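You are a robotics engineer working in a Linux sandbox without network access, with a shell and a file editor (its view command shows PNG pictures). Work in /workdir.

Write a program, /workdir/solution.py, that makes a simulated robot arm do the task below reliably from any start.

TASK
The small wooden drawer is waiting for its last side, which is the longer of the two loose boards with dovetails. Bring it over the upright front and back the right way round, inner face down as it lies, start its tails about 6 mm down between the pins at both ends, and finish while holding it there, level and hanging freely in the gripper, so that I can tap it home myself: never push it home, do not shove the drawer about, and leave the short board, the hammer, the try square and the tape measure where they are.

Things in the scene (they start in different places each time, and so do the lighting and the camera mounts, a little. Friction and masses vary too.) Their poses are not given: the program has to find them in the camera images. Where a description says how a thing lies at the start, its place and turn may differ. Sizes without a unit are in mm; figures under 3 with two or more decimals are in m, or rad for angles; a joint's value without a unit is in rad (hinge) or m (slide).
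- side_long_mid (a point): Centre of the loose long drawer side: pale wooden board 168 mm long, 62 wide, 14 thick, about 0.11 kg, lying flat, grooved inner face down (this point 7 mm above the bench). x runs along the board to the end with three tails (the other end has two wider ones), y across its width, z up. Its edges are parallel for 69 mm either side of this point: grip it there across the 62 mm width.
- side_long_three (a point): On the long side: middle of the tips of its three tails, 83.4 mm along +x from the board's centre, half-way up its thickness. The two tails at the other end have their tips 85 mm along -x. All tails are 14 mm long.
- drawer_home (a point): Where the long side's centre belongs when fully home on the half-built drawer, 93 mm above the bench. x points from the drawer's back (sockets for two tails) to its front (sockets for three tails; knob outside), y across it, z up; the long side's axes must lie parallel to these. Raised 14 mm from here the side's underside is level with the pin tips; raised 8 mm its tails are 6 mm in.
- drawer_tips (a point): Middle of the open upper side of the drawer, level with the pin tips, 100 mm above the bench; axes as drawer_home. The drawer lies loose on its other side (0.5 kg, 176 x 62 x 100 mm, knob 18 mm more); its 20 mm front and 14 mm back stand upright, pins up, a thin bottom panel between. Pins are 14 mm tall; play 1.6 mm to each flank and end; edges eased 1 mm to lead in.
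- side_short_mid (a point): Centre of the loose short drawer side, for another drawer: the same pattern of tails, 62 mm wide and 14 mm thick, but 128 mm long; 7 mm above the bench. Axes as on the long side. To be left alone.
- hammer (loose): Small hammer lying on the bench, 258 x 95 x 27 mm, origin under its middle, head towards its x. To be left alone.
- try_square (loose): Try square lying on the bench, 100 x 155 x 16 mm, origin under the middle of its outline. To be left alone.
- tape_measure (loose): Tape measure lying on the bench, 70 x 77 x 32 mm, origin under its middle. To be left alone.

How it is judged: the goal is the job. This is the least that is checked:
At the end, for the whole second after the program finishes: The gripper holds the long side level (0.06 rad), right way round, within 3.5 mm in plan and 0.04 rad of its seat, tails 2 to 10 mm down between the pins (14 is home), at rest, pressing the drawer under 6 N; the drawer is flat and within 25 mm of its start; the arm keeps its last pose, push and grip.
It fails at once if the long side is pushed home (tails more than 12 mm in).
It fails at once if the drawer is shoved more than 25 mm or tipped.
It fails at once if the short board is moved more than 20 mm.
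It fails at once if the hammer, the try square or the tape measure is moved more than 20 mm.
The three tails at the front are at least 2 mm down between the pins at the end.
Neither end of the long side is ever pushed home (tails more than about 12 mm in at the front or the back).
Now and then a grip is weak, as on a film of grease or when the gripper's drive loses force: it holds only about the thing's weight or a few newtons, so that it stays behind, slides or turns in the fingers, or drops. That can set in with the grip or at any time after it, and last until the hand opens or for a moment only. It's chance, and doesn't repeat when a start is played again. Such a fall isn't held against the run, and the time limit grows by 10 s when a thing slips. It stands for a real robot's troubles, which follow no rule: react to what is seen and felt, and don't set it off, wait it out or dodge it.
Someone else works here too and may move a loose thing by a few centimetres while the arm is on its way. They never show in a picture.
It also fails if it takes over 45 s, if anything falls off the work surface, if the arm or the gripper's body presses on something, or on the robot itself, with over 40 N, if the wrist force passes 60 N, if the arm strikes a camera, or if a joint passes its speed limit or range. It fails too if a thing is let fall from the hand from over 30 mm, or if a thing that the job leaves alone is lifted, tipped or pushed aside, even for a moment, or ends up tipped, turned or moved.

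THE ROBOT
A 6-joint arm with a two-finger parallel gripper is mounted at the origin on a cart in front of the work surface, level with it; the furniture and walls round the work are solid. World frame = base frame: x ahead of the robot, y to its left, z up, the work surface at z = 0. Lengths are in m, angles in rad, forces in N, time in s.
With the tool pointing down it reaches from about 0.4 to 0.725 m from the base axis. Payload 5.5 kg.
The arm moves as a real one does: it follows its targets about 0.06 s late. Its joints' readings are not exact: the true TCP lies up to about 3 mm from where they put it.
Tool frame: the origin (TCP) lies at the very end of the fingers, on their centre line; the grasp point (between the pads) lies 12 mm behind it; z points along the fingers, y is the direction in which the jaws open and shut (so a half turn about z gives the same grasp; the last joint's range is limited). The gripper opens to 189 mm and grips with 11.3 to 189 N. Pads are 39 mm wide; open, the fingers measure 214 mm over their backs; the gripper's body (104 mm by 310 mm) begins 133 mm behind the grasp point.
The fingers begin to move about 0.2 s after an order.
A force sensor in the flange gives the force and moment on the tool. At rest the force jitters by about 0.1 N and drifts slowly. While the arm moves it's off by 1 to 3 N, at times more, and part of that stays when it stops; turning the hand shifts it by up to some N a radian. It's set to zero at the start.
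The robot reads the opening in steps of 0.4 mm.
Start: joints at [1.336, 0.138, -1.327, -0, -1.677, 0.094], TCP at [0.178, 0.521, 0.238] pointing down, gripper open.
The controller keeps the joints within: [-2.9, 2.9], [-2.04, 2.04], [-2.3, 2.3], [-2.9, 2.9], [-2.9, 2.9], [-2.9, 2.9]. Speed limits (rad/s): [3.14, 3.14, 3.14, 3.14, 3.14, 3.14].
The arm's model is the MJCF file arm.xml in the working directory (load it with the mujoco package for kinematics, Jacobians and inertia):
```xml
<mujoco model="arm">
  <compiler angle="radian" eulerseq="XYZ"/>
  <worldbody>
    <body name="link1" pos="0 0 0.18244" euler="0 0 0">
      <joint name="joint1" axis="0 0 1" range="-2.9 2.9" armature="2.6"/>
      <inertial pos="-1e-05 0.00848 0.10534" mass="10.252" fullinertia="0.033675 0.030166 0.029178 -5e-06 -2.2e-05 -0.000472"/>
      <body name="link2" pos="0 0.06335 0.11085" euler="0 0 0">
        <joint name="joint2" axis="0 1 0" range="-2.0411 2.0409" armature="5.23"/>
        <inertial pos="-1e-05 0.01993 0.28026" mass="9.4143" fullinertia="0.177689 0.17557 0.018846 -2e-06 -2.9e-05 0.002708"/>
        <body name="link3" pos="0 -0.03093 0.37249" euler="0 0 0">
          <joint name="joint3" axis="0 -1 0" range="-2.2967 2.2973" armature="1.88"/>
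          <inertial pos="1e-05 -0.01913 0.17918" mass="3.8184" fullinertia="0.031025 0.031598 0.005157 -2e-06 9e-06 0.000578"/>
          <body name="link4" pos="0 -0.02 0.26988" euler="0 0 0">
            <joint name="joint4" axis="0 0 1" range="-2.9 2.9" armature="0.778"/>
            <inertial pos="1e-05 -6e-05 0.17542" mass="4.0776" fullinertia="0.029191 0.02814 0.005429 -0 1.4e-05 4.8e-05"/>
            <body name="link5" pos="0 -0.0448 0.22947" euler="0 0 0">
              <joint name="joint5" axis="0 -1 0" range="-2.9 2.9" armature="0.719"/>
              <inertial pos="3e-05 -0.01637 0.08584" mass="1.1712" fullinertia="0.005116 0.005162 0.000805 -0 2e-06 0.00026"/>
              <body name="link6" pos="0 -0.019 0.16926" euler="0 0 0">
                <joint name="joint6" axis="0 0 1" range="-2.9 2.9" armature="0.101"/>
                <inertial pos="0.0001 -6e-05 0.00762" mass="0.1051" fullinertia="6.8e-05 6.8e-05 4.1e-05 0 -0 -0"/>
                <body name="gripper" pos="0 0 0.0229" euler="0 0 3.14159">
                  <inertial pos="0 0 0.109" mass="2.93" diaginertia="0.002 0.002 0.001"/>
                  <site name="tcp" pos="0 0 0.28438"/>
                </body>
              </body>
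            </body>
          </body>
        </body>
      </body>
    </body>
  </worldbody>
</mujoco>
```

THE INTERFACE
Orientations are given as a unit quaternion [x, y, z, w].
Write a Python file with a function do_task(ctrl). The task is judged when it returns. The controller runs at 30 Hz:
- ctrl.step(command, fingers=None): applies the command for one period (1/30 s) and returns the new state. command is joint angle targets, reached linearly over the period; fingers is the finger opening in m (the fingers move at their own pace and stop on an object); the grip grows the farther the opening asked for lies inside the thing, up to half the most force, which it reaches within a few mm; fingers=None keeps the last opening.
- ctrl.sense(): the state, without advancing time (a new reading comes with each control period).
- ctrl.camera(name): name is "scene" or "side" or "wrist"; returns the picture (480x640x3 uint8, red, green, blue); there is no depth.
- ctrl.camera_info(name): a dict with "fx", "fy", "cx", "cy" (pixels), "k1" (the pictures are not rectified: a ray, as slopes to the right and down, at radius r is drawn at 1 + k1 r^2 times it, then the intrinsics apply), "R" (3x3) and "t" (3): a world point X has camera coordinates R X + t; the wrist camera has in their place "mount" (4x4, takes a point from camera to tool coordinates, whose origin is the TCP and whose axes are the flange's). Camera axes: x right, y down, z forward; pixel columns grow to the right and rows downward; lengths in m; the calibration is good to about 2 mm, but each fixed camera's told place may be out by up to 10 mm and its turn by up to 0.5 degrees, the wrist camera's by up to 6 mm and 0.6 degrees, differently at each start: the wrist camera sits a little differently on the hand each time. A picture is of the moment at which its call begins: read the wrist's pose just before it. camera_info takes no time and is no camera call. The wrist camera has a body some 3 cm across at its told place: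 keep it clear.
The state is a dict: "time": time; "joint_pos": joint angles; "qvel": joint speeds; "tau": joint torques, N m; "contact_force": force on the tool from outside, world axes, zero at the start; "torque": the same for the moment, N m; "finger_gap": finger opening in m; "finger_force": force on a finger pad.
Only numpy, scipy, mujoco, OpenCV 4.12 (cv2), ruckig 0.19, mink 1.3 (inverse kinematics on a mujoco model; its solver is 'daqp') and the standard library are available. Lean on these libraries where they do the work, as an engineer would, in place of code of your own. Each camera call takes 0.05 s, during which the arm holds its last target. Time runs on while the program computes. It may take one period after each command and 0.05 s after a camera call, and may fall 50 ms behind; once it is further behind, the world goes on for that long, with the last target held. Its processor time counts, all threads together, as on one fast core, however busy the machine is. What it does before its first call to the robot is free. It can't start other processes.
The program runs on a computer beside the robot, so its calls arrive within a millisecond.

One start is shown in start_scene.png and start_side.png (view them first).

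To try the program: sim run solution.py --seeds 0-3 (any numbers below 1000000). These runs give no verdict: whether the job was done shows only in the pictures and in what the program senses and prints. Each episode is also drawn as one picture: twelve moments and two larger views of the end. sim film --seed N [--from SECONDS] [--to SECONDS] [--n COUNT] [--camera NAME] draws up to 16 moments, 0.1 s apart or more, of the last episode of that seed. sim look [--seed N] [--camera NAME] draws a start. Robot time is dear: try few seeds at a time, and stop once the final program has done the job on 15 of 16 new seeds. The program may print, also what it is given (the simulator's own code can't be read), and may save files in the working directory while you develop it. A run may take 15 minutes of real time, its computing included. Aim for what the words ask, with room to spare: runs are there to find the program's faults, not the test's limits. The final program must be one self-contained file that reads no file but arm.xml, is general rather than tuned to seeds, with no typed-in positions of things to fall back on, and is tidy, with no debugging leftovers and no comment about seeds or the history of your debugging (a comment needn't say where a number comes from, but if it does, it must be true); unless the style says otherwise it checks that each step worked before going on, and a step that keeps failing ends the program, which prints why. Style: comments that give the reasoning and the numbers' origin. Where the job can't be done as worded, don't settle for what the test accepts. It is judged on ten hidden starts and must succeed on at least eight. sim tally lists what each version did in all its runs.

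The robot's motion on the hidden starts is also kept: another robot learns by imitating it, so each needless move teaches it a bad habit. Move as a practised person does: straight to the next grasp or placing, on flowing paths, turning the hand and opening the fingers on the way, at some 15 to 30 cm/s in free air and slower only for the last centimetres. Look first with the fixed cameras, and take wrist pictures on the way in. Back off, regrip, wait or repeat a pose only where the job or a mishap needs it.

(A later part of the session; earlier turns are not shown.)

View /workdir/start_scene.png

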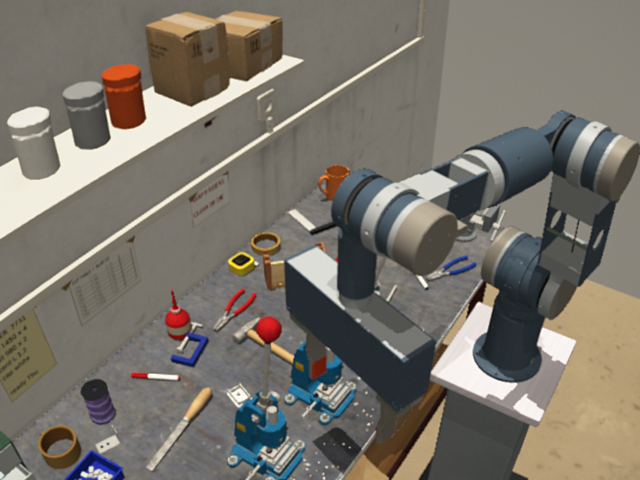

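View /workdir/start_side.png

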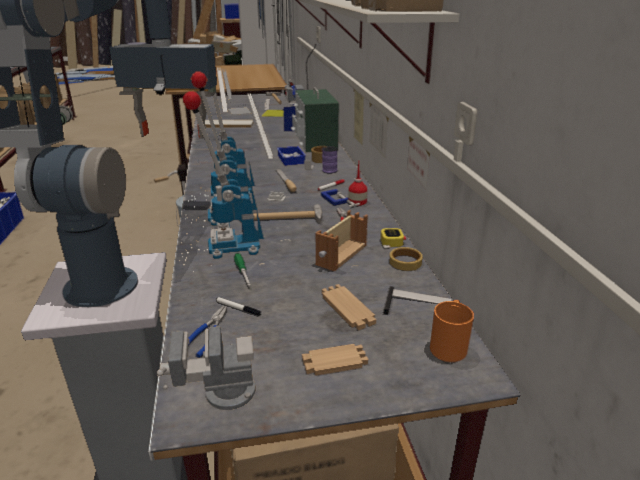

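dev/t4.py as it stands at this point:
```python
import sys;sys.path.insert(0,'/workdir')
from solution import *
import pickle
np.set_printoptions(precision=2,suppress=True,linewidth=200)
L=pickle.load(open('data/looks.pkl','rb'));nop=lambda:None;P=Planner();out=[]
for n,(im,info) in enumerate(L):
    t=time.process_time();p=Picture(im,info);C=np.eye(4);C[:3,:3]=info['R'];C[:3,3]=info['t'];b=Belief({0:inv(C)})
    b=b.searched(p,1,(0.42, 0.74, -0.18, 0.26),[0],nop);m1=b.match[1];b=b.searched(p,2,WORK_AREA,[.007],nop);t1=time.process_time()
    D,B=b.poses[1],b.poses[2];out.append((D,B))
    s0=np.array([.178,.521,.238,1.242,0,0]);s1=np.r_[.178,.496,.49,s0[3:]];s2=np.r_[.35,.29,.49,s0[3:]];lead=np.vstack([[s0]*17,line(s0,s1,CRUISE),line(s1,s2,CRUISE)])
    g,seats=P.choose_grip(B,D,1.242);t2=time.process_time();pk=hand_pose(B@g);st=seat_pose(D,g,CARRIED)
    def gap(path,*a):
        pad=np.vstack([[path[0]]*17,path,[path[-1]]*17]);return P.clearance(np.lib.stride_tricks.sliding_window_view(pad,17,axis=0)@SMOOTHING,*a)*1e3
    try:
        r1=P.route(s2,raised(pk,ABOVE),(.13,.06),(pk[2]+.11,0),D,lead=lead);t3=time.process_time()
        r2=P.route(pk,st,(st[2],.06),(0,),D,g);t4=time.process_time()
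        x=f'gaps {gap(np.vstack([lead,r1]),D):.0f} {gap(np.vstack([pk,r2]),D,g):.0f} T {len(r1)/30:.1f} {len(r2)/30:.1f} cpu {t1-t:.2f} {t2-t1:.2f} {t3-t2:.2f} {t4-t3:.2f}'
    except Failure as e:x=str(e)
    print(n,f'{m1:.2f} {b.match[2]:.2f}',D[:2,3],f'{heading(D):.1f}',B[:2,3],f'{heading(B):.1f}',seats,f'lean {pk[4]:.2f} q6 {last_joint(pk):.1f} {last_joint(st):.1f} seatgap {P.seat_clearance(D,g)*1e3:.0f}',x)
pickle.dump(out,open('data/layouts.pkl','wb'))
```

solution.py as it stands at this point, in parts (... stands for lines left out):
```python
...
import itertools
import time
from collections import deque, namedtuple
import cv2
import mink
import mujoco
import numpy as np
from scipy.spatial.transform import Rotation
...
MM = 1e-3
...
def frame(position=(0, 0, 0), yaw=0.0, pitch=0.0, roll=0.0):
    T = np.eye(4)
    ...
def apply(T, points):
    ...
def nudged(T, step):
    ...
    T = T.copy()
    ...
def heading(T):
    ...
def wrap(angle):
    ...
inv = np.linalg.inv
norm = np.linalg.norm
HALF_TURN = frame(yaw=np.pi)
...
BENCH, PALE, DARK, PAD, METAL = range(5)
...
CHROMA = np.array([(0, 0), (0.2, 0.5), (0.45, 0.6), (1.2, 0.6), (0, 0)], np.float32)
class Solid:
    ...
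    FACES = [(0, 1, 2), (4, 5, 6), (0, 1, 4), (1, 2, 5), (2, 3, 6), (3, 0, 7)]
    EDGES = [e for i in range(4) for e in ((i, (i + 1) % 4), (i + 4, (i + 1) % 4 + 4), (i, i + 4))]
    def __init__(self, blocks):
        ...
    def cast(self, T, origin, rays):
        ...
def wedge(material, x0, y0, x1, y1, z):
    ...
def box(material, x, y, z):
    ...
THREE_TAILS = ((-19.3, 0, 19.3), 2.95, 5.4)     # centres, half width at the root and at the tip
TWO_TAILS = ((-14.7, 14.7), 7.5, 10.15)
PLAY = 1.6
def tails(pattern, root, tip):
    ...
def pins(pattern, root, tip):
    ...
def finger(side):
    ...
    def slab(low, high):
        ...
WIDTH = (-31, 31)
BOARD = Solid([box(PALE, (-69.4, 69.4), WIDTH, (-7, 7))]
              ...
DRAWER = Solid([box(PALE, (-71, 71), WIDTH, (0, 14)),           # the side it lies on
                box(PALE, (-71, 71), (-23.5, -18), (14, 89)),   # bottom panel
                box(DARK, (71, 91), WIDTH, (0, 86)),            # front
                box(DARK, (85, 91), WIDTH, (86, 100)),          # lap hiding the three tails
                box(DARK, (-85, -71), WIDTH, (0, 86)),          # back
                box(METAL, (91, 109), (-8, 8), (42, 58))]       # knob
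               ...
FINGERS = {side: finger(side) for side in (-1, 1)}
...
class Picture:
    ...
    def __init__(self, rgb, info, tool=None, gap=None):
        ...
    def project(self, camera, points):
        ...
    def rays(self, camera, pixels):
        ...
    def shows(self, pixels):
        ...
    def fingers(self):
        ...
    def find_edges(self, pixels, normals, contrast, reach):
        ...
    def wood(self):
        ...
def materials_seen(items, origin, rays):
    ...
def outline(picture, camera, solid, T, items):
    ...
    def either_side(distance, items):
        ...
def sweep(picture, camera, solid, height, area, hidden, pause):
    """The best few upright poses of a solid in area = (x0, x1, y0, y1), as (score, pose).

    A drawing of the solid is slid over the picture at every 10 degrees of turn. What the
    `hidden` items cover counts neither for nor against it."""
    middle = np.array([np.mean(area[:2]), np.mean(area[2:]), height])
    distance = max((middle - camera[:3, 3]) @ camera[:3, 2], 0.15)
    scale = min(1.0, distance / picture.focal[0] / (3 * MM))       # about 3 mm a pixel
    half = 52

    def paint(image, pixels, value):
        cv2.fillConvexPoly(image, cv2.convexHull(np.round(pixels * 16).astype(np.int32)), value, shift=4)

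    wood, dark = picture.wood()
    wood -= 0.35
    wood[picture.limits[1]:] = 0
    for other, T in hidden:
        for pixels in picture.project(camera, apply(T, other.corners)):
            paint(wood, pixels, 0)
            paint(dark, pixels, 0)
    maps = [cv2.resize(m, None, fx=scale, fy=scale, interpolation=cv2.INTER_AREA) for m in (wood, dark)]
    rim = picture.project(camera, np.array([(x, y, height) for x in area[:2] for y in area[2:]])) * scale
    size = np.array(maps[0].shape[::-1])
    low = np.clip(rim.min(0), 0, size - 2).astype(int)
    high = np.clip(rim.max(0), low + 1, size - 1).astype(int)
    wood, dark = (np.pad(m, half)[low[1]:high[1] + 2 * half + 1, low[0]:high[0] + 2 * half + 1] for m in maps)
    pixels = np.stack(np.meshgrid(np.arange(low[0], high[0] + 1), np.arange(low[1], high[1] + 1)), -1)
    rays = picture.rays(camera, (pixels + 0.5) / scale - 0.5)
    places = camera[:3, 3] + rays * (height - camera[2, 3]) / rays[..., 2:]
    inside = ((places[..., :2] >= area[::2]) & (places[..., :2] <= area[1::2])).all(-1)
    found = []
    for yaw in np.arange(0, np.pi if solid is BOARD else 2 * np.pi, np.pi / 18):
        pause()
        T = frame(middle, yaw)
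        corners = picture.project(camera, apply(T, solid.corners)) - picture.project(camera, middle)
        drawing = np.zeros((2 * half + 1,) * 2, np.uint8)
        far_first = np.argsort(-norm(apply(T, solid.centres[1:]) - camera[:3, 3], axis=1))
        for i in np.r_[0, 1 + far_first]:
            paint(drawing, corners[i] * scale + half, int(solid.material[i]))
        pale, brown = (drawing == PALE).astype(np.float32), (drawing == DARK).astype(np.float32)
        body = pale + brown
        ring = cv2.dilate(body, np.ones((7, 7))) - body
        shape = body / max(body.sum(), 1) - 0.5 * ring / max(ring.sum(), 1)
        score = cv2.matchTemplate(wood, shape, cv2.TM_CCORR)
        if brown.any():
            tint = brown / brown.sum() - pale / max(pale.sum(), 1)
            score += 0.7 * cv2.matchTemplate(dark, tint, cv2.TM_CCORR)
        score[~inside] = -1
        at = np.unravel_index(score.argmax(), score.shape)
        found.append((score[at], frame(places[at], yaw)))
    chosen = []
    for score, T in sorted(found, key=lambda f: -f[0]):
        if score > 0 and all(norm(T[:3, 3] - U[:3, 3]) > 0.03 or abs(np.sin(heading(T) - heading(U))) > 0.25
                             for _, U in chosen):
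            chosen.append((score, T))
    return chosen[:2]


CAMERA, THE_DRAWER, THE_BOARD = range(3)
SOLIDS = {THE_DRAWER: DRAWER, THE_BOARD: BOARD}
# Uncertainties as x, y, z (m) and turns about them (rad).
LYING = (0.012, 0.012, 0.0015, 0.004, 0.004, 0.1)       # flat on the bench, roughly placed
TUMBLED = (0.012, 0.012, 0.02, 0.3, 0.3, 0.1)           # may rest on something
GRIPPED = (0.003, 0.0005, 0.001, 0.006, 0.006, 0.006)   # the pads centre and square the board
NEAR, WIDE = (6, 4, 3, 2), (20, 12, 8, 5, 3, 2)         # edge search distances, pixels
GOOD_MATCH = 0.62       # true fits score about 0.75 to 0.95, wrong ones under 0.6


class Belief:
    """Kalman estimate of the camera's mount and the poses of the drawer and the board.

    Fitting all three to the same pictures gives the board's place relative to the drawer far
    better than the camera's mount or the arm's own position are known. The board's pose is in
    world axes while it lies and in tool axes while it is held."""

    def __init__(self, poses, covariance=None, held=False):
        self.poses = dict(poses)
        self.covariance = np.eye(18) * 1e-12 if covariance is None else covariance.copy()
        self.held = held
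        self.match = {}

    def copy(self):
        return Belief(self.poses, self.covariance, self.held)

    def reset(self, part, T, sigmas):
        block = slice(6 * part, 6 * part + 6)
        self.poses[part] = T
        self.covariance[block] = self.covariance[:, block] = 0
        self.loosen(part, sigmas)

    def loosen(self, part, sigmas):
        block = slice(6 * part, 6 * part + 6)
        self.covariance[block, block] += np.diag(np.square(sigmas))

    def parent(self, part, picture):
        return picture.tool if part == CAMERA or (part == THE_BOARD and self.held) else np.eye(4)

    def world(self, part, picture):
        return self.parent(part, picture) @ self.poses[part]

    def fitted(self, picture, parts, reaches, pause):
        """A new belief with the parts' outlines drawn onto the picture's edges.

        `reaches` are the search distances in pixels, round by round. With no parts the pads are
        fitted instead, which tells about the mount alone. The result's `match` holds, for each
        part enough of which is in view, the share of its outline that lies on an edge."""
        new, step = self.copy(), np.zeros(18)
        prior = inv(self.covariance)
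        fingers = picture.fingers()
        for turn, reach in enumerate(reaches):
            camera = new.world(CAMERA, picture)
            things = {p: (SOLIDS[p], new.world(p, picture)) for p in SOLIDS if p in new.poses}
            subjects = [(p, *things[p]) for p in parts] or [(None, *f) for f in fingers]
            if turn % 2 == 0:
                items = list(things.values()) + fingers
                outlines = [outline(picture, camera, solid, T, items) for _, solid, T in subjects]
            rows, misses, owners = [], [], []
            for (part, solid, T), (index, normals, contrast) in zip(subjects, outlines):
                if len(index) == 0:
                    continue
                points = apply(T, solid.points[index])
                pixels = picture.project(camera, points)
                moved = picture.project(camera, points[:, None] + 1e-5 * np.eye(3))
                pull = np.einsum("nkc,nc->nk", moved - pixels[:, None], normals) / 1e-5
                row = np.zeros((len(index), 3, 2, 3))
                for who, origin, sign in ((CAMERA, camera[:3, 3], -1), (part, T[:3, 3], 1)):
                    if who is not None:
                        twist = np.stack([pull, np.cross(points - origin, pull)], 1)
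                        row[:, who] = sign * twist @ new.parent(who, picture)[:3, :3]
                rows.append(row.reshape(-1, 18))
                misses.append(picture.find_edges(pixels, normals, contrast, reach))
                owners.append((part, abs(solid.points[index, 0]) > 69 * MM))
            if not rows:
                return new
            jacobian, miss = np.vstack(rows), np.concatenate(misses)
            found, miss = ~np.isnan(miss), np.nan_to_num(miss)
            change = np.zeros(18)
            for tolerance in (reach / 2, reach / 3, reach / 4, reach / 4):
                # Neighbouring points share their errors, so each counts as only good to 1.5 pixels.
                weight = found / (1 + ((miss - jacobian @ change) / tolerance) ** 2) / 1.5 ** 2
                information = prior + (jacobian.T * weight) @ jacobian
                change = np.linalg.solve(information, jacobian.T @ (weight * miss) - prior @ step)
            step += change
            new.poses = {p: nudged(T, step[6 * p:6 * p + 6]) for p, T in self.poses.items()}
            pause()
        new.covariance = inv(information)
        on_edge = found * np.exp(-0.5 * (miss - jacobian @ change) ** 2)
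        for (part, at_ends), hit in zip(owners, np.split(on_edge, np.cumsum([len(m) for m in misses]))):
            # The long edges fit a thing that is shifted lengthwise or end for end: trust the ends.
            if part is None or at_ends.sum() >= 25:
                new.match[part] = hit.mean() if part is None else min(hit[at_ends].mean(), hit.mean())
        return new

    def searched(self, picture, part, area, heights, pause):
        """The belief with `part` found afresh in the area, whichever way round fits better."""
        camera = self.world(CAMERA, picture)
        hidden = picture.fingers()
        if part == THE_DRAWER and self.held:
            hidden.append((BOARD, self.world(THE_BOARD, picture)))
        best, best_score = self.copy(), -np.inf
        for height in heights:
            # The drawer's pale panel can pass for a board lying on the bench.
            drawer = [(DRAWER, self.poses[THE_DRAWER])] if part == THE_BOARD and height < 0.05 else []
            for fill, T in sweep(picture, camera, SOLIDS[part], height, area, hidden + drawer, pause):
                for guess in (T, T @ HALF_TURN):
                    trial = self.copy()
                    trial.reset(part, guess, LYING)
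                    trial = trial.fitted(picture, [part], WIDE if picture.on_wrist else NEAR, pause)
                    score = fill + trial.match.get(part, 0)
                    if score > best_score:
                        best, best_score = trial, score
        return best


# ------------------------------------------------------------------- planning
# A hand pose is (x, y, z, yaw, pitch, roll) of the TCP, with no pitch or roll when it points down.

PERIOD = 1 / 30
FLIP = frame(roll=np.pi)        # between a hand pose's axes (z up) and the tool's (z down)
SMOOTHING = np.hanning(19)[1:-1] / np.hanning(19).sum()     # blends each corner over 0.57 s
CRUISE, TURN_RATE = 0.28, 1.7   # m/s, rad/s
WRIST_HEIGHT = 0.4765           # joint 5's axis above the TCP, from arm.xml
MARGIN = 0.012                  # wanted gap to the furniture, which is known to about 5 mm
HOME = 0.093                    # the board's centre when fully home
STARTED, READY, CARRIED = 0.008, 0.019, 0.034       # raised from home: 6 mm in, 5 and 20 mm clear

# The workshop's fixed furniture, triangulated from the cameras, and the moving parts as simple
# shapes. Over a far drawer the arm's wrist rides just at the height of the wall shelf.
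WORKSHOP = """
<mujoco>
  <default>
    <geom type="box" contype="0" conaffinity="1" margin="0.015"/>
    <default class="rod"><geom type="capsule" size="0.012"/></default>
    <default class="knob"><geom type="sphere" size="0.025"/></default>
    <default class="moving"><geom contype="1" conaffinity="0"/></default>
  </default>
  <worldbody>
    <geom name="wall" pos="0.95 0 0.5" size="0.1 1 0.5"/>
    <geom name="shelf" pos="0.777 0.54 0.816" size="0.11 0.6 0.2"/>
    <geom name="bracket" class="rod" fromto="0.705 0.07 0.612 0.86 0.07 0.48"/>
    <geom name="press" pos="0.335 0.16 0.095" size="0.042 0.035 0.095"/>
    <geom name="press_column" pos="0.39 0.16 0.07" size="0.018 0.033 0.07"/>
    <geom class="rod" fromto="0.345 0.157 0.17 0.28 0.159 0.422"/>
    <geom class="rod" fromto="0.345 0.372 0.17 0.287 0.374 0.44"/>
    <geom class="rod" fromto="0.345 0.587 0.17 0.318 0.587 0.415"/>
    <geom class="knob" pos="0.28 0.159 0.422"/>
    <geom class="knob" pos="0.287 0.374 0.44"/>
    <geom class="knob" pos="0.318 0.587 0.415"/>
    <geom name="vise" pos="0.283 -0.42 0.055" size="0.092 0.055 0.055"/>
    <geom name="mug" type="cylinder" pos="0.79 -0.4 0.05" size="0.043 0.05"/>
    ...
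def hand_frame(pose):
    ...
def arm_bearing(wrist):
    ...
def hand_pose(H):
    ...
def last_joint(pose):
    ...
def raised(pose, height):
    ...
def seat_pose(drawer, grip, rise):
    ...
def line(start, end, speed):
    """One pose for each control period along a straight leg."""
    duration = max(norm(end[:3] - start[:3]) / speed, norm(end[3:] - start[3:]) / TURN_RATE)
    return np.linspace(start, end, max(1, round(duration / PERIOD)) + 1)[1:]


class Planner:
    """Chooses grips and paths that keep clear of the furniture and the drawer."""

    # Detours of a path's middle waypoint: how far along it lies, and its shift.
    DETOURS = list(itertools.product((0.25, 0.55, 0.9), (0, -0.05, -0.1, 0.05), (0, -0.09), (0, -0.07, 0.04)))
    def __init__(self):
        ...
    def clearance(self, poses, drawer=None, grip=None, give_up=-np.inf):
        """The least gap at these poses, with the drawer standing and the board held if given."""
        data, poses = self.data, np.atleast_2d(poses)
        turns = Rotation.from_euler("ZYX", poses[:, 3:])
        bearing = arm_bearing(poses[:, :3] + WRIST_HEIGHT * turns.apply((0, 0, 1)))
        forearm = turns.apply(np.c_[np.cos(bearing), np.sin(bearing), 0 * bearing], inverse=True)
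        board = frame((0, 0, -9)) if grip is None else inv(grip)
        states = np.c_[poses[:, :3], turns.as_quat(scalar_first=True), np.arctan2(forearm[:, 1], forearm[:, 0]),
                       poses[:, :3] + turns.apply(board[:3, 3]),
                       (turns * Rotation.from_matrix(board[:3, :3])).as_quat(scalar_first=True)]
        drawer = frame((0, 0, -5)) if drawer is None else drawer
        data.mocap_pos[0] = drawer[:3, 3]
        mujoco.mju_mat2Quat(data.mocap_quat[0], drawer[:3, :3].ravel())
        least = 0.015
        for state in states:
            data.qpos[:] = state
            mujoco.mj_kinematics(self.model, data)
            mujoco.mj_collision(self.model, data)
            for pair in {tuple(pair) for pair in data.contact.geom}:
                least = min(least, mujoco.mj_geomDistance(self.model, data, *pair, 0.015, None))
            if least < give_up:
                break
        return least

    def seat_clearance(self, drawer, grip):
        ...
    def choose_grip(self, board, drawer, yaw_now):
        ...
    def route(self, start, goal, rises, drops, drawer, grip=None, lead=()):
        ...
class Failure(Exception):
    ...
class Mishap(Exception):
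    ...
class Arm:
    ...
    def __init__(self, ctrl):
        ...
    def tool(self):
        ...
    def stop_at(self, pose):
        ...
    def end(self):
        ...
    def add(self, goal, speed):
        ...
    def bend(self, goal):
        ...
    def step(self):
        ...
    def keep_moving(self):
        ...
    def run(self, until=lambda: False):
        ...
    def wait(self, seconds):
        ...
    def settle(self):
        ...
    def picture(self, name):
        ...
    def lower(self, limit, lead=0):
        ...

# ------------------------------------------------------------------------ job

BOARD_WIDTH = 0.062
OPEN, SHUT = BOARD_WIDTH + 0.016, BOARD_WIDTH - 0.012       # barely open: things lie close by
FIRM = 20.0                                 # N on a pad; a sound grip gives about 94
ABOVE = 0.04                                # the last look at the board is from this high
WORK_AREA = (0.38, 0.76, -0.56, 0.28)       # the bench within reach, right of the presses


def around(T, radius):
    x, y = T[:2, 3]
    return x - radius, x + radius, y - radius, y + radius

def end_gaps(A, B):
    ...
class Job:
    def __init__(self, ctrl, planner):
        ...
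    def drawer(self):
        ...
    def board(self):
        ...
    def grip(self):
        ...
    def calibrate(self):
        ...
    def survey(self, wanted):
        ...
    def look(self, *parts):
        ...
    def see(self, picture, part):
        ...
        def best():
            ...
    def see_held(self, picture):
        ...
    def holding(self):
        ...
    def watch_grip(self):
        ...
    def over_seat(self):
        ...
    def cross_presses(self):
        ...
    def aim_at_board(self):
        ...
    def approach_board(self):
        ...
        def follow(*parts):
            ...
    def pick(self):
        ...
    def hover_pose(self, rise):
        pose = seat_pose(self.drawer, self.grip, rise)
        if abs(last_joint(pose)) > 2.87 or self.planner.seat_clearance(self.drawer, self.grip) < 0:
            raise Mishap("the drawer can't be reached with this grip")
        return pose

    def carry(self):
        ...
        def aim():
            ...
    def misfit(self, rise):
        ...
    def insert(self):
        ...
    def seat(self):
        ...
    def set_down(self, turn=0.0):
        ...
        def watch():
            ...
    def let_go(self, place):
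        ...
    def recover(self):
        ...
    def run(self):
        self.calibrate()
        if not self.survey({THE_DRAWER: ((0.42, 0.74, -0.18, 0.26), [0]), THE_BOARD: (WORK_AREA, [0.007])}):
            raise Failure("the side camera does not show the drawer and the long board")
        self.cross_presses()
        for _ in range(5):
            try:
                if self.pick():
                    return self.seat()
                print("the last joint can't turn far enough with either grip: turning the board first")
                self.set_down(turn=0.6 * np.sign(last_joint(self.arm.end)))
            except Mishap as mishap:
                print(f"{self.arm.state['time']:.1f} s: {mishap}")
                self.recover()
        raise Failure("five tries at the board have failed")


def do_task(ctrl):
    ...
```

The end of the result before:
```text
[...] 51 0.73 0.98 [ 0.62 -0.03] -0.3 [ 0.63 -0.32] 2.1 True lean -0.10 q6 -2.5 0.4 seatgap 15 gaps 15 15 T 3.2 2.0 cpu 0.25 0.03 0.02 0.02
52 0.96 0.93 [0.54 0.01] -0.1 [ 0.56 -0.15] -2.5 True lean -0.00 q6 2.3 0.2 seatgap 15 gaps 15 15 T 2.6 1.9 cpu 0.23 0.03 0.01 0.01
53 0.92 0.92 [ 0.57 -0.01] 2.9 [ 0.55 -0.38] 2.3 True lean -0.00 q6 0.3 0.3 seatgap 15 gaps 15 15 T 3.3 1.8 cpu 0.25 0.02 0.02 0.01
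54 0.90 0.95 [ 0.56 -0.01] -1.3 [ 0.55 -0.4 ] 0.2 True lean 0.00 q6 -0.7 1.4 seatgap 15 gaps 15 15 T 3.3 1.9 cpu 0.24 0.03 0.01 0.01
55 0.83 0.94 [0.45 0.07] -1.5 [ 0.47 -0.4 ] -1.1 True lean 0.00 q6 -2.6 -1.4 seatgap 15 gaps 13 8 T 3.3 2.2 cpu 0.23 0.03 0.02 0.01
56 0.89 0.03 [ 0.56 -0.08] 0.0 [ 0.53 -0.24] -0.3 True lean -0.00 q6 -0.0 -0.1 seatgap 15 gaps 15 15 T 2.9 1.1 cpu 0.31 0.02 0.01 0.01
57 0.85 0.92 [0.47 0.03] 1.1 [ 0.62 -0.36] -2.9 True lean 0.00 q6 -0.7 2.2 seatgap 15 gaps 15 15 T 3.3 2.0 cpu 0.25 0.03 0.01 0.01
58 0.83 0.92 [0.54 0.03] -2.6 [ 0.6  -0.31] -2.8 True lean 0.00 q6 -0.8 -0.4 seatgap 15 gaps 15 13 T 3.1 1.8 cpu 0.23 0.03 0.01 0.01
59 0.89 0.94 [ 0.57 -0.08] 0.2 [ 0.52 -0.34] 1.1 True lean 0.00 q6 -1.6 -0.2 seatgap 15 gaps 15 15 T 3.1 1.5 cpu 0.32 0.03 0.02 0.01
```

```bash
cd /workdir; python - <<'E'
s=open('dev/part1.py').read()
a=s.index("        for height in heights:\n            # The drawer's")
s=s[:a]+'''        # A drawing fits only while the perspective is much the same, so long areas go in bands.
        bands = np.linspace(area[2], area[3], int(np.ceil((area[3] - area[2]) / 0.25)) + 1)
        guesses = []
        for height, band in itertools.product(heights, zip(bands, bands[1:])):
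            # The drawer's pale panel can pass for a board lying on the bench.
            drawer = [(DRAWER, self.poses[THE_DRAWER])] if part == THE_BOARD and height < 0.05 else []
            guesses += sweep(picture, camera, SOLIDS[part], height, (*area[:2], *band), hidden + drawer, pause)
        for fill, guess in sorted(guesses, key=lambda g: -g[0])[:3]:
            for reaches in (WIDE if picture.on_wrist else WIDE[2:], NEAR):
                trial = self.copy()
                trial.reset(part, guess, LYING)
                trial = trial.fitted(picture, [part], reaches, pause)
                score = 2 * fill + trial.match.get(part, 0)
                if score > best_score:
                    best, best_score = trial, score
                guess = trial.poses[part] @ HALF_TURN
        return best
'''
open('dev/part1.py','w').write(s)
s=open('dev/part2.py').read()
s=s.replace("WORK_AREA = (0.38, 0.76, -0.56, 0.28)       # the bench within reach, right of the presses","WORK_AREA = (0.38, 0.76, -0.52, 0.23)       # the bench within reach, right of the presses")
s=s.replace("{THE_DRAWER: ((0.42, 0.74, -0.18, 0.26), [0]),","{THE_DRAWER: (WORK_AREA, [0]),")
open('dev/part2.py','w').write(s)
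s=open('dev/t4.py').read().replace("(0.42, 0.74, -0.18, 0.26)","WORK_AREA");open('dev/t4.py','w').write(s)
E
cat dev/part1.py dev/part2.py > solution.py; python dev/t4.py | awk '{print $1,$2,$3,$4,$5,$6,$7,$8,$9,$10,$11,$(NF-3)}' | column -c 200
cat > dev/t5.py <<'E'
import sys;sys.path.insert(0,'/workdir')
from solution import *
import pickle
print(mujoco.__version__)
P=Planner();Ls=pickle.load(open('data/layouts.pkl','rb'))
for n in (6,10,13,14,24,33,37,41,16):
    D,B=Ls[n];g,_=P.choose_grip(B,D,1.242);pk=hand_pose(B@g);st=seat_pose(D,g,CARRIED);r=P.route(pk,st,(st[2],.06),(0,),D,g)
    o={}
    for k,p in enumerate(np.vstack([pk,r])):
        P.clearance(p,D,g)
        for c in P.data.contact:
            key=tuple(P.model.geom(i).name or str(i) for i in c.geom);v=(round(mujoco.mj_geomDistance(P.model,P.data,*c.geom,.015,None)*1e3,1),round(c.dist*1e3,1),k)
            o[key]=min(o.get(key,(99,)),v)
    print(n,len(r),o)
E
python dev/t5.py
```

```text
3.10.0
6 39 {('wall', 'body'): (14.7, 14.7, 0), ('20', 'shelf'): (2.0, 2.0, 18), ('bracket', '20'): (15.0, 17.6, 14), ('21', 'shelf'): (15.0, 16.8, 17), ('13', '22'): (6.1, 6.1, 20), ('13', 'fingertips'): (15.0, 23.0, 39)}
10 52 {('vise', 'fingertips'): (15.0, 28.8, 0), ('vise', 'fingers'): (11.8, 11.8, 0), ('vise', 'carriages'): (15.0, 19.6, 0), ('13', 'fingertips'): (15.0, 23.0, 43), ('13', '22'): (15.0, 20.0, 40)}
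13 65 {('vise', '22'): (-14.6, -14.6, 1), ('13', '22'): (15.0, 20.0, 55), ('13', 'fingertips'): (15.0, 23.0, 55), ('20', 'shelf'): (14.0, 14.0, 65)}
14 34 {('13', 'fingertips'): (0.0, 7.3, 8), ('13', 'fingers'): (0.0, 9.7, 6), ('13', '22'): (15.0, -68.8, 16)}
24 48 {('20', 'shelf'): (14.6, 14.6, 14), ('21', 'shelf'): (15.0, 28.8, 14), ('13', 'fingertips'): (15.0, 19.0, 26), ('13', '22'): (15.0, 16.3, 26), ('press_column', '22'): (-0.4, -0.4, 48)}
33 65 {('vise', 'carriages'): (15.0, 27.4, 1), ('vise', '22'): (6.5, 6.5, 0), ('13', '22'): (15.0, 20.0, 65), ('13', 'fingertips'): (15.0, 23.0, 65)}
37 67 {('20', 'shelf'): (15.0, 25.1, 11), ('13', 'fingertips'): (0.0, 9.8, 50), ('13', '22'): (-0.1, -0.1, 44), ('press_column', '22'): (-9.7, -9.7, 67), ('press_column', 'fingertips'): (-0.9, -0.9, 67), ('press', '22'): (15.0, 19.4, 67), ('press', 'fingers'): (14.0, 13.5, 67), ('press', 'fingertips'): (15.0, 28.0, 67), ('5', 'carriages'): (15.0, 25.9, 67), ('5', 'body'): (15.0, 21.1, 67)}
41 59 {('vise', 'fingertips'): (5.3, 5.3, 0), ('vise', 'fingers'): (2.0, 2.0, 0), ('vise', 'carriages'): (15.0, 19.5, 0), ('vise', '22'): (15.0, 27.3, 0), ('13', '22'): (0.0, 8.3, 46), ('13', 'fingertips'): (15.0, 15.7, 51)}
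16 62 {('13', '22'): (15.0, -165.2, 42), ('13', 'fingertips'): (15.0, 22.7, 49), ('20', 'shelf'): (6.2, 6.2, 62)}
bash: column: command not found
```

```bash
cd /workdir; python - <<'E'
s=open('dev/part2.py').read()
s=s.replace('''    <geom name="vise" pos="0.283 -0.42 0.055" size="0.092 0.055 0.055"/>
''','''    <geom name="vise" pos="0.255 -0.42 0.053" size="0.065 0.053 0.053"/>
    <geom name="anvil" pos="0.345 -0.413 0.043" size="0.03 0.03 0.043"/>
''')
s=s.replace('pos="0.39 0.16 0.07" size="0.018 0.033 0.07"','pos="0.388 0.16 0.07" size="0.015 0.028 0.07"')
s=s.replace('''            for pair in {tuple(pair) for pair in data.contact.geom}:
                least = min(least, mujoco.mj_geomDistance(self.model, data, *pair, 0.015, None))
''','''            for pair, rough in {tuple(p): d for p, d in zip(data.contact.geom, data.contact.dist)}.items():
                # The exact query answers 0 when it fails, as it can on parallel faces.
                least = min(least, mujoco.mj_geomDistance(self.model, data, *pair, 0.015, None) or abs(rough))
''')
s=s.replace("(0.25, 0.55, 0.9), (0, -0.05, -0.1, 0.05)","(0.2, 0.55, 0.9), (0, -0.05, -0.1, -0.16, 0.05)")
s=s.replace("self.planner.seat_clearance(self.drawer, self.grip) < 0:","self.planner.seat_clearance(self.drawer, self.grip) < -0.002:")
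open('dev/part2.py','w').write(s)
E
cat dev/part1.py dev/part2.py > solution.py; python dev/t4.py
```

```text
0 0.82 0.89 [0.52 0.13] 2.1 [ 0.5  -0.25] 0.5 True lean 0.00 q6 -0.8 -1.7 seatgap 15 gaps 15 15 T 2.8 1.9 cpu 0.62 0.01 0.01 0.00
1 0.88 0.91 [0.59 0.12] -1.6 [ 0.53 -0.37] 2.8 True lean -0.00 q6 -0.2 -1.3 seatgap 14 gaps 15 14 T 3.2 2.3 cpu 0.69 0.01 0.01 0.01
2 0.91 0.96 [ 0.46 -0.05] -2.8 [ 0.49 -0.44] 1.8 True lean -0.00 q6 0.6 -0.3 seatgap 15 gaps 15 15 T 3.4 1.9 cpu 0.70 0.01 0.01 0.00
3 0.84 0.96 [0.52 0.02] 1.8 [ 0.61 -0.29] -1.5 True lean 0.00 q6 -2.0 1.5 seatgap 15 gaps 15 15 T 3.0 2.3 cpu 0.64 0.01 0.01 0.01
4 0.81 0.94 [0.58 0.06] -0.4 [ 0.57 -0.11] -0.4 True lean -0.00 q6 0.3 0.6 seatgap 15 gaps 15 15 T 2.6 1.1 cpu 0.58 0.01 0.01 0.00
5 0.84 0.92 [0.57 0.09] -1.2 [ 0.47 -0.44] 1.0 True lean 0.00 q6 -1.7 1.5 seatgap 15 gaps 13 15 T 3.4 2.5 cpu 0.70 0.01 0.01 0.01
6 0.72 0.96 [0.53 0.07] 1.8 [ 0.71 -0.15] 2.4 True lean 0.10 q6 -2.5 -1.5 seatgap 15 gaps 15 15 T 2.6 1.5 cpu 0.72 0.01 0.13 0.07
7 0.89 0.95 [ 0.57 -0.04] 3.0 [ 0.47 -0.43] 1.2 True lean -0.00 q6 1.3 0.1 seatgap 15 gaps 15 15 T 3.4 2.0 cpu 0.61 0.02 0.01 0.01
8 0.87 0.96 [ 0.55 -0.05] -2.2 [ 0.58 -0.43] -2.4 True lean 0.00 q6 -1.3 -0.9 seatgap 15 gaps 15 15 T 3.5 1.9 cpu 0.60 0.01 0.01 0.00
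9 0.82 0.92 [0.65 0.01] -0.1 [ 0.5  -0.24] -2.7 True lean -0.20 q6 2.4 0.2 seatgap 15 gaps 15 15 T 2.8 2.1 cpu 0.70 0.02 0.01 0.01
10 0.92 0.97 [ 0.55 -0.01] 2.1 [ 0.45 -0.33] 1.9 True lean 0.00 q6 -2.5 -2.0 seatgap 15 gaps 15 15 T 3.1 1.7 cpu 0.69 0.01 0.01 0.00
11 0.92 0.97 [ 0.58 -0.07] -1.3 [ 0.5  -0.35] -2.0 True lean 0.00 q6 -1.7 -1.8 seatgap 15 gaps 15 15 T 3.1 1.6 cpu 0.71 0.01 0.01 0.00
12 0.80 0.95 [0.59 0.02] -0.7 [ 0.54 -0.22] -0.8 True lean 0.00 q6 -2.7 -2.3 seatgap 15 gaps 15 15 T 2.8 1.4 cpu 0.75 0.02 0.01 0.00
13 0.81 0.55 [0.62 0.1 ] 2.4 [ 0.41 -0.3 ] 0.7 True lean 0.10 q6 -1.1 -2.1 seatgap 14 gaps 15 3 T 3.0 2.2 cpu 0.60 0.02 0.01 0.01
14 0.85 0.94 [ 0.56 -0.11] -1.5 [ 0.61 -0.27] -2.5 True lean -0.42 q6 -1.2 -2.0 seatgap 15 gaps 6 3 T 3.0 1.1 cpu 0.67 0.02 0.01 0.00
15 0.90 0.92 [ 0.52 -0.01] 2.6 [ 0.56 -0.42] -2.9 True lean 0.00 q6 -0.8 0.6 seatgap 15 gaps 15 15 T 3.4 2.0 cpu 0.66 0.02 0.01 0.01
16 0.92 0.92 [0.61 0.12] -1.6 [ 0.57 -0.32] 0.2 True lean -0.42 q6 -0.8 2.1 seatgap 6 gaps 15 6 T 3.1 2.1 cpu 0.77 0.02 0.01 0.01
17 0.89 0.96 [0.55 0.09] -2.3 [ 0.54 -0.43] 3.0 True lean 0.00 q6 -0.5 -0.6 seatgap 15 gaps 15 15 T 3.4 2.4 cpu 0.74 0.01 0.01 0.00
18 0.82 0.92 [0.66 0.06] -0.6 [ 0.59 -0.39] 2.4 True lean 0.20 q6 0.2 -2.3 seatgap 15 gaps 15 15 T 3.3 2.5 cpu 0.73 0.01 0.01 0.09
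19 0.80 0.94 [0.62 0.06] 2.0 [ 0.6  -0.22] -3.0 True lean -0.20 q6 -0.4 1.5 seatgap 15 gaps 15 15 T 2.9 1.5 cpu 0.74 0.01 0.01 0.01
20 0.75 0.96 [0.59 0.06] -0.5 [ 0.49 -0.28] -1.8 True lean 0.00 q6 -1.8 -2.5 seatgap 15 gaps 15 15 T 2.9 1.8 cpu 0.62 0.02 0.01 0.01
21 0.86 0.94 [ 0.61 -0.09] -0.2 [ 0.59 -0.4 ] 2.1 True lean -0.10 q6 -2.6 0.2 seatgap 15 gaps 15 15 T 3.3 1.9 cpu 0.73 0.01 0.01 0.00
22 0.83 0.93 [ 0.55 -0.06] 1.8 [ 0.58 -0.27] -1.1 True lean 0.00 q6 -2.4 1.3 seatgap 15 gaps 15 13 T 3.0 2.5 cpu 0.59 0.01 0.01 0.01
23 0.87 0.92 [0.63 0.1 ] 2.9 [ 0.49 -0.32] -0.5 True lean 0.10 q6 0.0 -2.7 seatgap 15 gaps 15 15 T 3.0 2.5 cpu 0.69 0.01 0.01 0.01
24 0.67 0.96 [0.49 0.1 ] -0.8 [ 0.64 -0.14] -3.1 True lean 0.00 q6 -0.1 -2.0 seatgap 15 gaps 13 5 T 2.4 1.6 cpu 0.70 0.01 0.09 0.03
25 0.84 0.94 [0.53 0.05] 1.8 [ 0.62 -0.32] 1.6 True lean 0.00 q6 -2.0 -1.6 seatgap 15 gaps 15 15 T 3.2 1.9 cpu 0.70 0.02 0.01 0.01
26 0.60 0.95 [0.57 0.02] 1.4 [ 0.47 -0.36] 1.1 True lean 0.00 q6 -1.7 -1.3 seatgap 15 gaps 13 15 T 3.2 1.9 cpu 0.75 0.01 0.01 0.00
27 0.82 0.97 [0.5  0.11] -3.0 [ 0.6 -0.3] 1.3 True lean -0.00 q6 1.4 0.2 seatgap 15 gaps 15 13 T 3.1 2.0 cpu 0.61 0.01 0.01 0.01
28 0.80 0.93 [ 0.66 -0.06] 2.3 [ 0.56 -0.35] 2.4 True lean -0.30 q6 0.3 1.0 seatgap 15 gaps 15 15 T 3.2 1.6 cpu 0.70 0.01 0.01 0.00
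29 0.92 0.96 [0.47 0.  ] -1.4 [ 0.56 -0.42] -1.7 True lean 0.00 q6 -2.0 -1.6 seatgap 15 gaps 15 15 T 3.4 2.1 cpu 0.75 0.01 0.01 0.01
30 0.85 0.91 [0.5  0.06] -0.4 [ 0.49 -0.24] 0.6 True lean 0.00 q6 -0.9 0.6 seatgap 15 gaps 14 15 T 2.8 1.6 cpu 0.73 0.02 0.01 0.01
31 0.86 0.95 [0.55 0.06] -3.1 [ 0.53 -0.18] 1.4 True lean -0.00 q6 1.5 0.2 seatgap 15 gaps 15 15 T 2.7 1.6 cpu 0.71 0.02 0.01 0.00
32 0.82 0.96 [0.53 0.11] -2.8 [ 0.56 -0.25] 0.0 True lean -0.00 q6 2.8 -0.0 seatgap 15 gaps 15 15 T 3.0 2.5 cpu 0.59 0.01 0.01 0.00
33 0.96 0.99 [ 0.56 -0.02] -1.6 [ 0.44 -0.32] 1.2 True lean 0.00 q6 -1.7 1.6 seatgap 15 gaps 15 6 T 3.0 2.2 cpu 0.71 0.01 0.01 0.00
34 0.88 0.95 [0.58 0.16] 1.5 [ 0.6  -0.32] -2.6 True lean 0.00 q6 -1.0 2.0 seatgap 15 gaps 15 13 T 3.1 2.3 cpu 0.62 0.02 0.01 0.01
35 0.88 0.96 [0.57 0.04] 0.2 [ 0.54 -0.16] -1.1 True lean -0.00 q6 0.9 -0.0 seatgap 15 gaps 15 15 T 2.7 1.3 cpu 0.73 0.01 0.01 0.00
36 0.83 0.93 [0.47 0.02] -1.3 [ 0.52 -0.34] 0.2 True lean 0.00 q6 -0.7 1.4 seatgap 15 gaps 15 15 T 3.1 1.8 cpu 0.72 0.01 0.01 0.00
37 0.62 0.92 [0.46 0.13] -1.1 [ 0.62 -0.2 ] 2.3 True lean 0.00 q6 -2.5 1.5 seatgap 6 gaps 15 -4 T 2.5 2.2 cpu 0.76 0.02 0.09 0.06
38 0.83 0.95 [0.53 0.03] -1.0 [ 0.47 -0.37] 1.8 True lean 0.00 q6 -2.3 1.2 seatgap 15 gaps 13 15 T 3.2 2.2 cpu 0.75 0.02 0.01 0.01
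39 0.80 0.96 [ 0.63 -0.08] -0.8 [ 0.54 -0.33] 3.1 True lean 0.10 q6 -0.4 -2.4 seatgap 15 gaps 15 15 T 3.1 2.0 cpu 0.73 0.01 0.01 0.01
40 0.92 0.96 [0.63 0.06] -1.9 [ 0.47 -0.16] -0.4 True lean 0.20 q6 0.1 2.0 seatgap 15 gaps 15 15 T 2.6 1.6 cpu 0.60 0.01 0.01 0.01
41 0.89 0.79 [0.57 0.13] 0.9 [ 0.43 -0.33] 2.5 True lean -0.00 q6 0.0 2.6 seatgap 15 gaps 7 3 T 3.0 2.2 cpu 0.63 0.01 0.01 0.01
42 0.84 0.92 [ 0.45 -0.  ] -1.4 [ 0.56 -0.18] 0.9 True lean 0.00 q6 -1.1 1.5 seatgap 15 gaps 15 15 T 2.7 1.9 cpu 0.74 0.01 0.01 0.00
43 0.82 0.95 [0.52 0.13] 1.9 [ 0.49 -0.35] -1.1 True lean 0.00 q6 -2.5 1.6 seatgap 15 gaps 15 15 T 3.1 2.4 cpu 0.70 0.01 0.01 0.00
44 0.82 0.96 [ 0.65 -0.02] 2.7 [ 0.49 -0.32] 1.5 True lean 0.20 q6 -1.9 -2.6 seatgap 15 gaps 15 15 T 3.0 1.8 cpu 0.63 0.02 0.01 0.00
45 0.88 0.90 [ 0.66 -0.11] 1.4 [ 0.51 -0.3 ] 2.4 True lean 0.30 q6 0.2 1.5 seatgap 15 gaps 15 15 T 3.0 1.4 cpu 0.74 0.01 0.02 0.00
46 0.92 0.93 [0.56 0.06] 1.6 [ 0.47 -0.33] -0.4 True lean -0.00 q6 -0.1 -1.5 seatgap 15 gaps 15 15 T 3.0 2.0 cpu 0.61 0.01 0.01 0.00
47 0.80 0.98 [0.51 0.18] 1.9 [ 0.52 -0.32] -1.5 True lean 0.00 q6 -2.1 1.7 seatgap 13 gaps 15 13 T 3.1 2.3 cpu 0.63 0.01 0.01 0.01
48 0.90 0.94 [0.52 0.14] -2.6 [ 0.64 -0.29] -2.8 True lean 0.00 q6 -0.7 -0.2 seatgap 15 gaps 15 14 T 3.1 2.2 cpu 0.66 0.02 0.02 0.01
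49 0.89 0.96 [ 0.59 -0.08] -2.0 [ 0.52 -0.32] -2.3 True lean 0.00 q6 -1.3 -1.2 seatgap 15 gaps 15 15 T 3.1 1.4 cpu 0.73 0.01 0.01 0.00
50 0.91 0.89 [0.56 0.08] 1.4 [ 0.58 -0.14] -2.7 True lean 0.00 q6 -0.6 2.0 seatgap 15 gaps 15 15 T 2.6 1.9 cpu 0.60 0.01 0.01 0.01
51 0.75 0.98 [ 0.62 -0.03] -0.3 [ 0.63 -0.32] 2.1 True lean -0.10 q6 -2.5 0.4 seatgap 15 gaps 15 15 T 3.2 1.9 cpu 0.73 0.02 0.01 0.01
52 0.96 0.94 [0.54 0.01] -0.1 [ 0.56 -0.15] -2.5 True lean -0.00 q6 2.3 0.2 seatgap 15 gaps 15 15 T 2.6 1.9 cpu 0.76 0.02 0.01 0.00
53 0.94 0.92 [ 0.57 -0.01] 2.9 [ 0.55 -0.38] 2.3 True lean -0.00 q6 0.3 0.3 seatgap 15 gaps 15 15 T 3.3 1.8 cpu 0.71 0.01 0.01 0.01
54 0.90 0.95 [ 0.56 -0.01] -1.3 [ 0.55 -0.4 ] 0.2 True lean 0.00 q6 -0.7 1.4 seatgap 15 gaps 15 15 T 3.3 1.9 cpu 0.64 0.02 0.01 0.00
55 0.83 0.95 [0.45 0.07] -1.5 [ 0.47 -0.4 ] -1.1 True lean 0.00 q6 -2.6 -1.4 seatgap 15 gaps 13 13 T 3.3 2.2 cpu 0.71 0.01 0.01 0.00
56 0.89 0.94 [ 0.56 -0.08] 0.0 [ 0.55 -0.4 ] -3.0 True lean -0.00 q6 2.4 -0.1 seatgap 15 gaps 15 15 T 3.3 2.3 cpu 0.74 0.02 0.01 0.01
57 0.86 0.93 [0.47 0.03] 1.1 [ 0.62 -0.35] -2.9 True lean 0.00 q6 -0.7 2.2 seatgap 15 gaps 15 15 T 3.3 2.0 cpu 0.62 0.01 0.01 0.00
58 0.83 0.93 [0.54 0.03] -2.6 [ 0.6  -0.31] -2.8 True lean 0.00 q6 -0.8 -0.4 seatgap 15 gaps 15 13 T 3.1 1.8 cpu 0.71 0.01 0.01 0.01
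59 0.89 0.94 [ 0.57 -0.08] 0.2 [ 0.52 -0.34] 1.1 True lean 0.00 q6 -1.6 -0.2 seatgap 15 gaps 15 15 T 3.1 1.5 cpu 0.70 0.02 0.01 0.01
```

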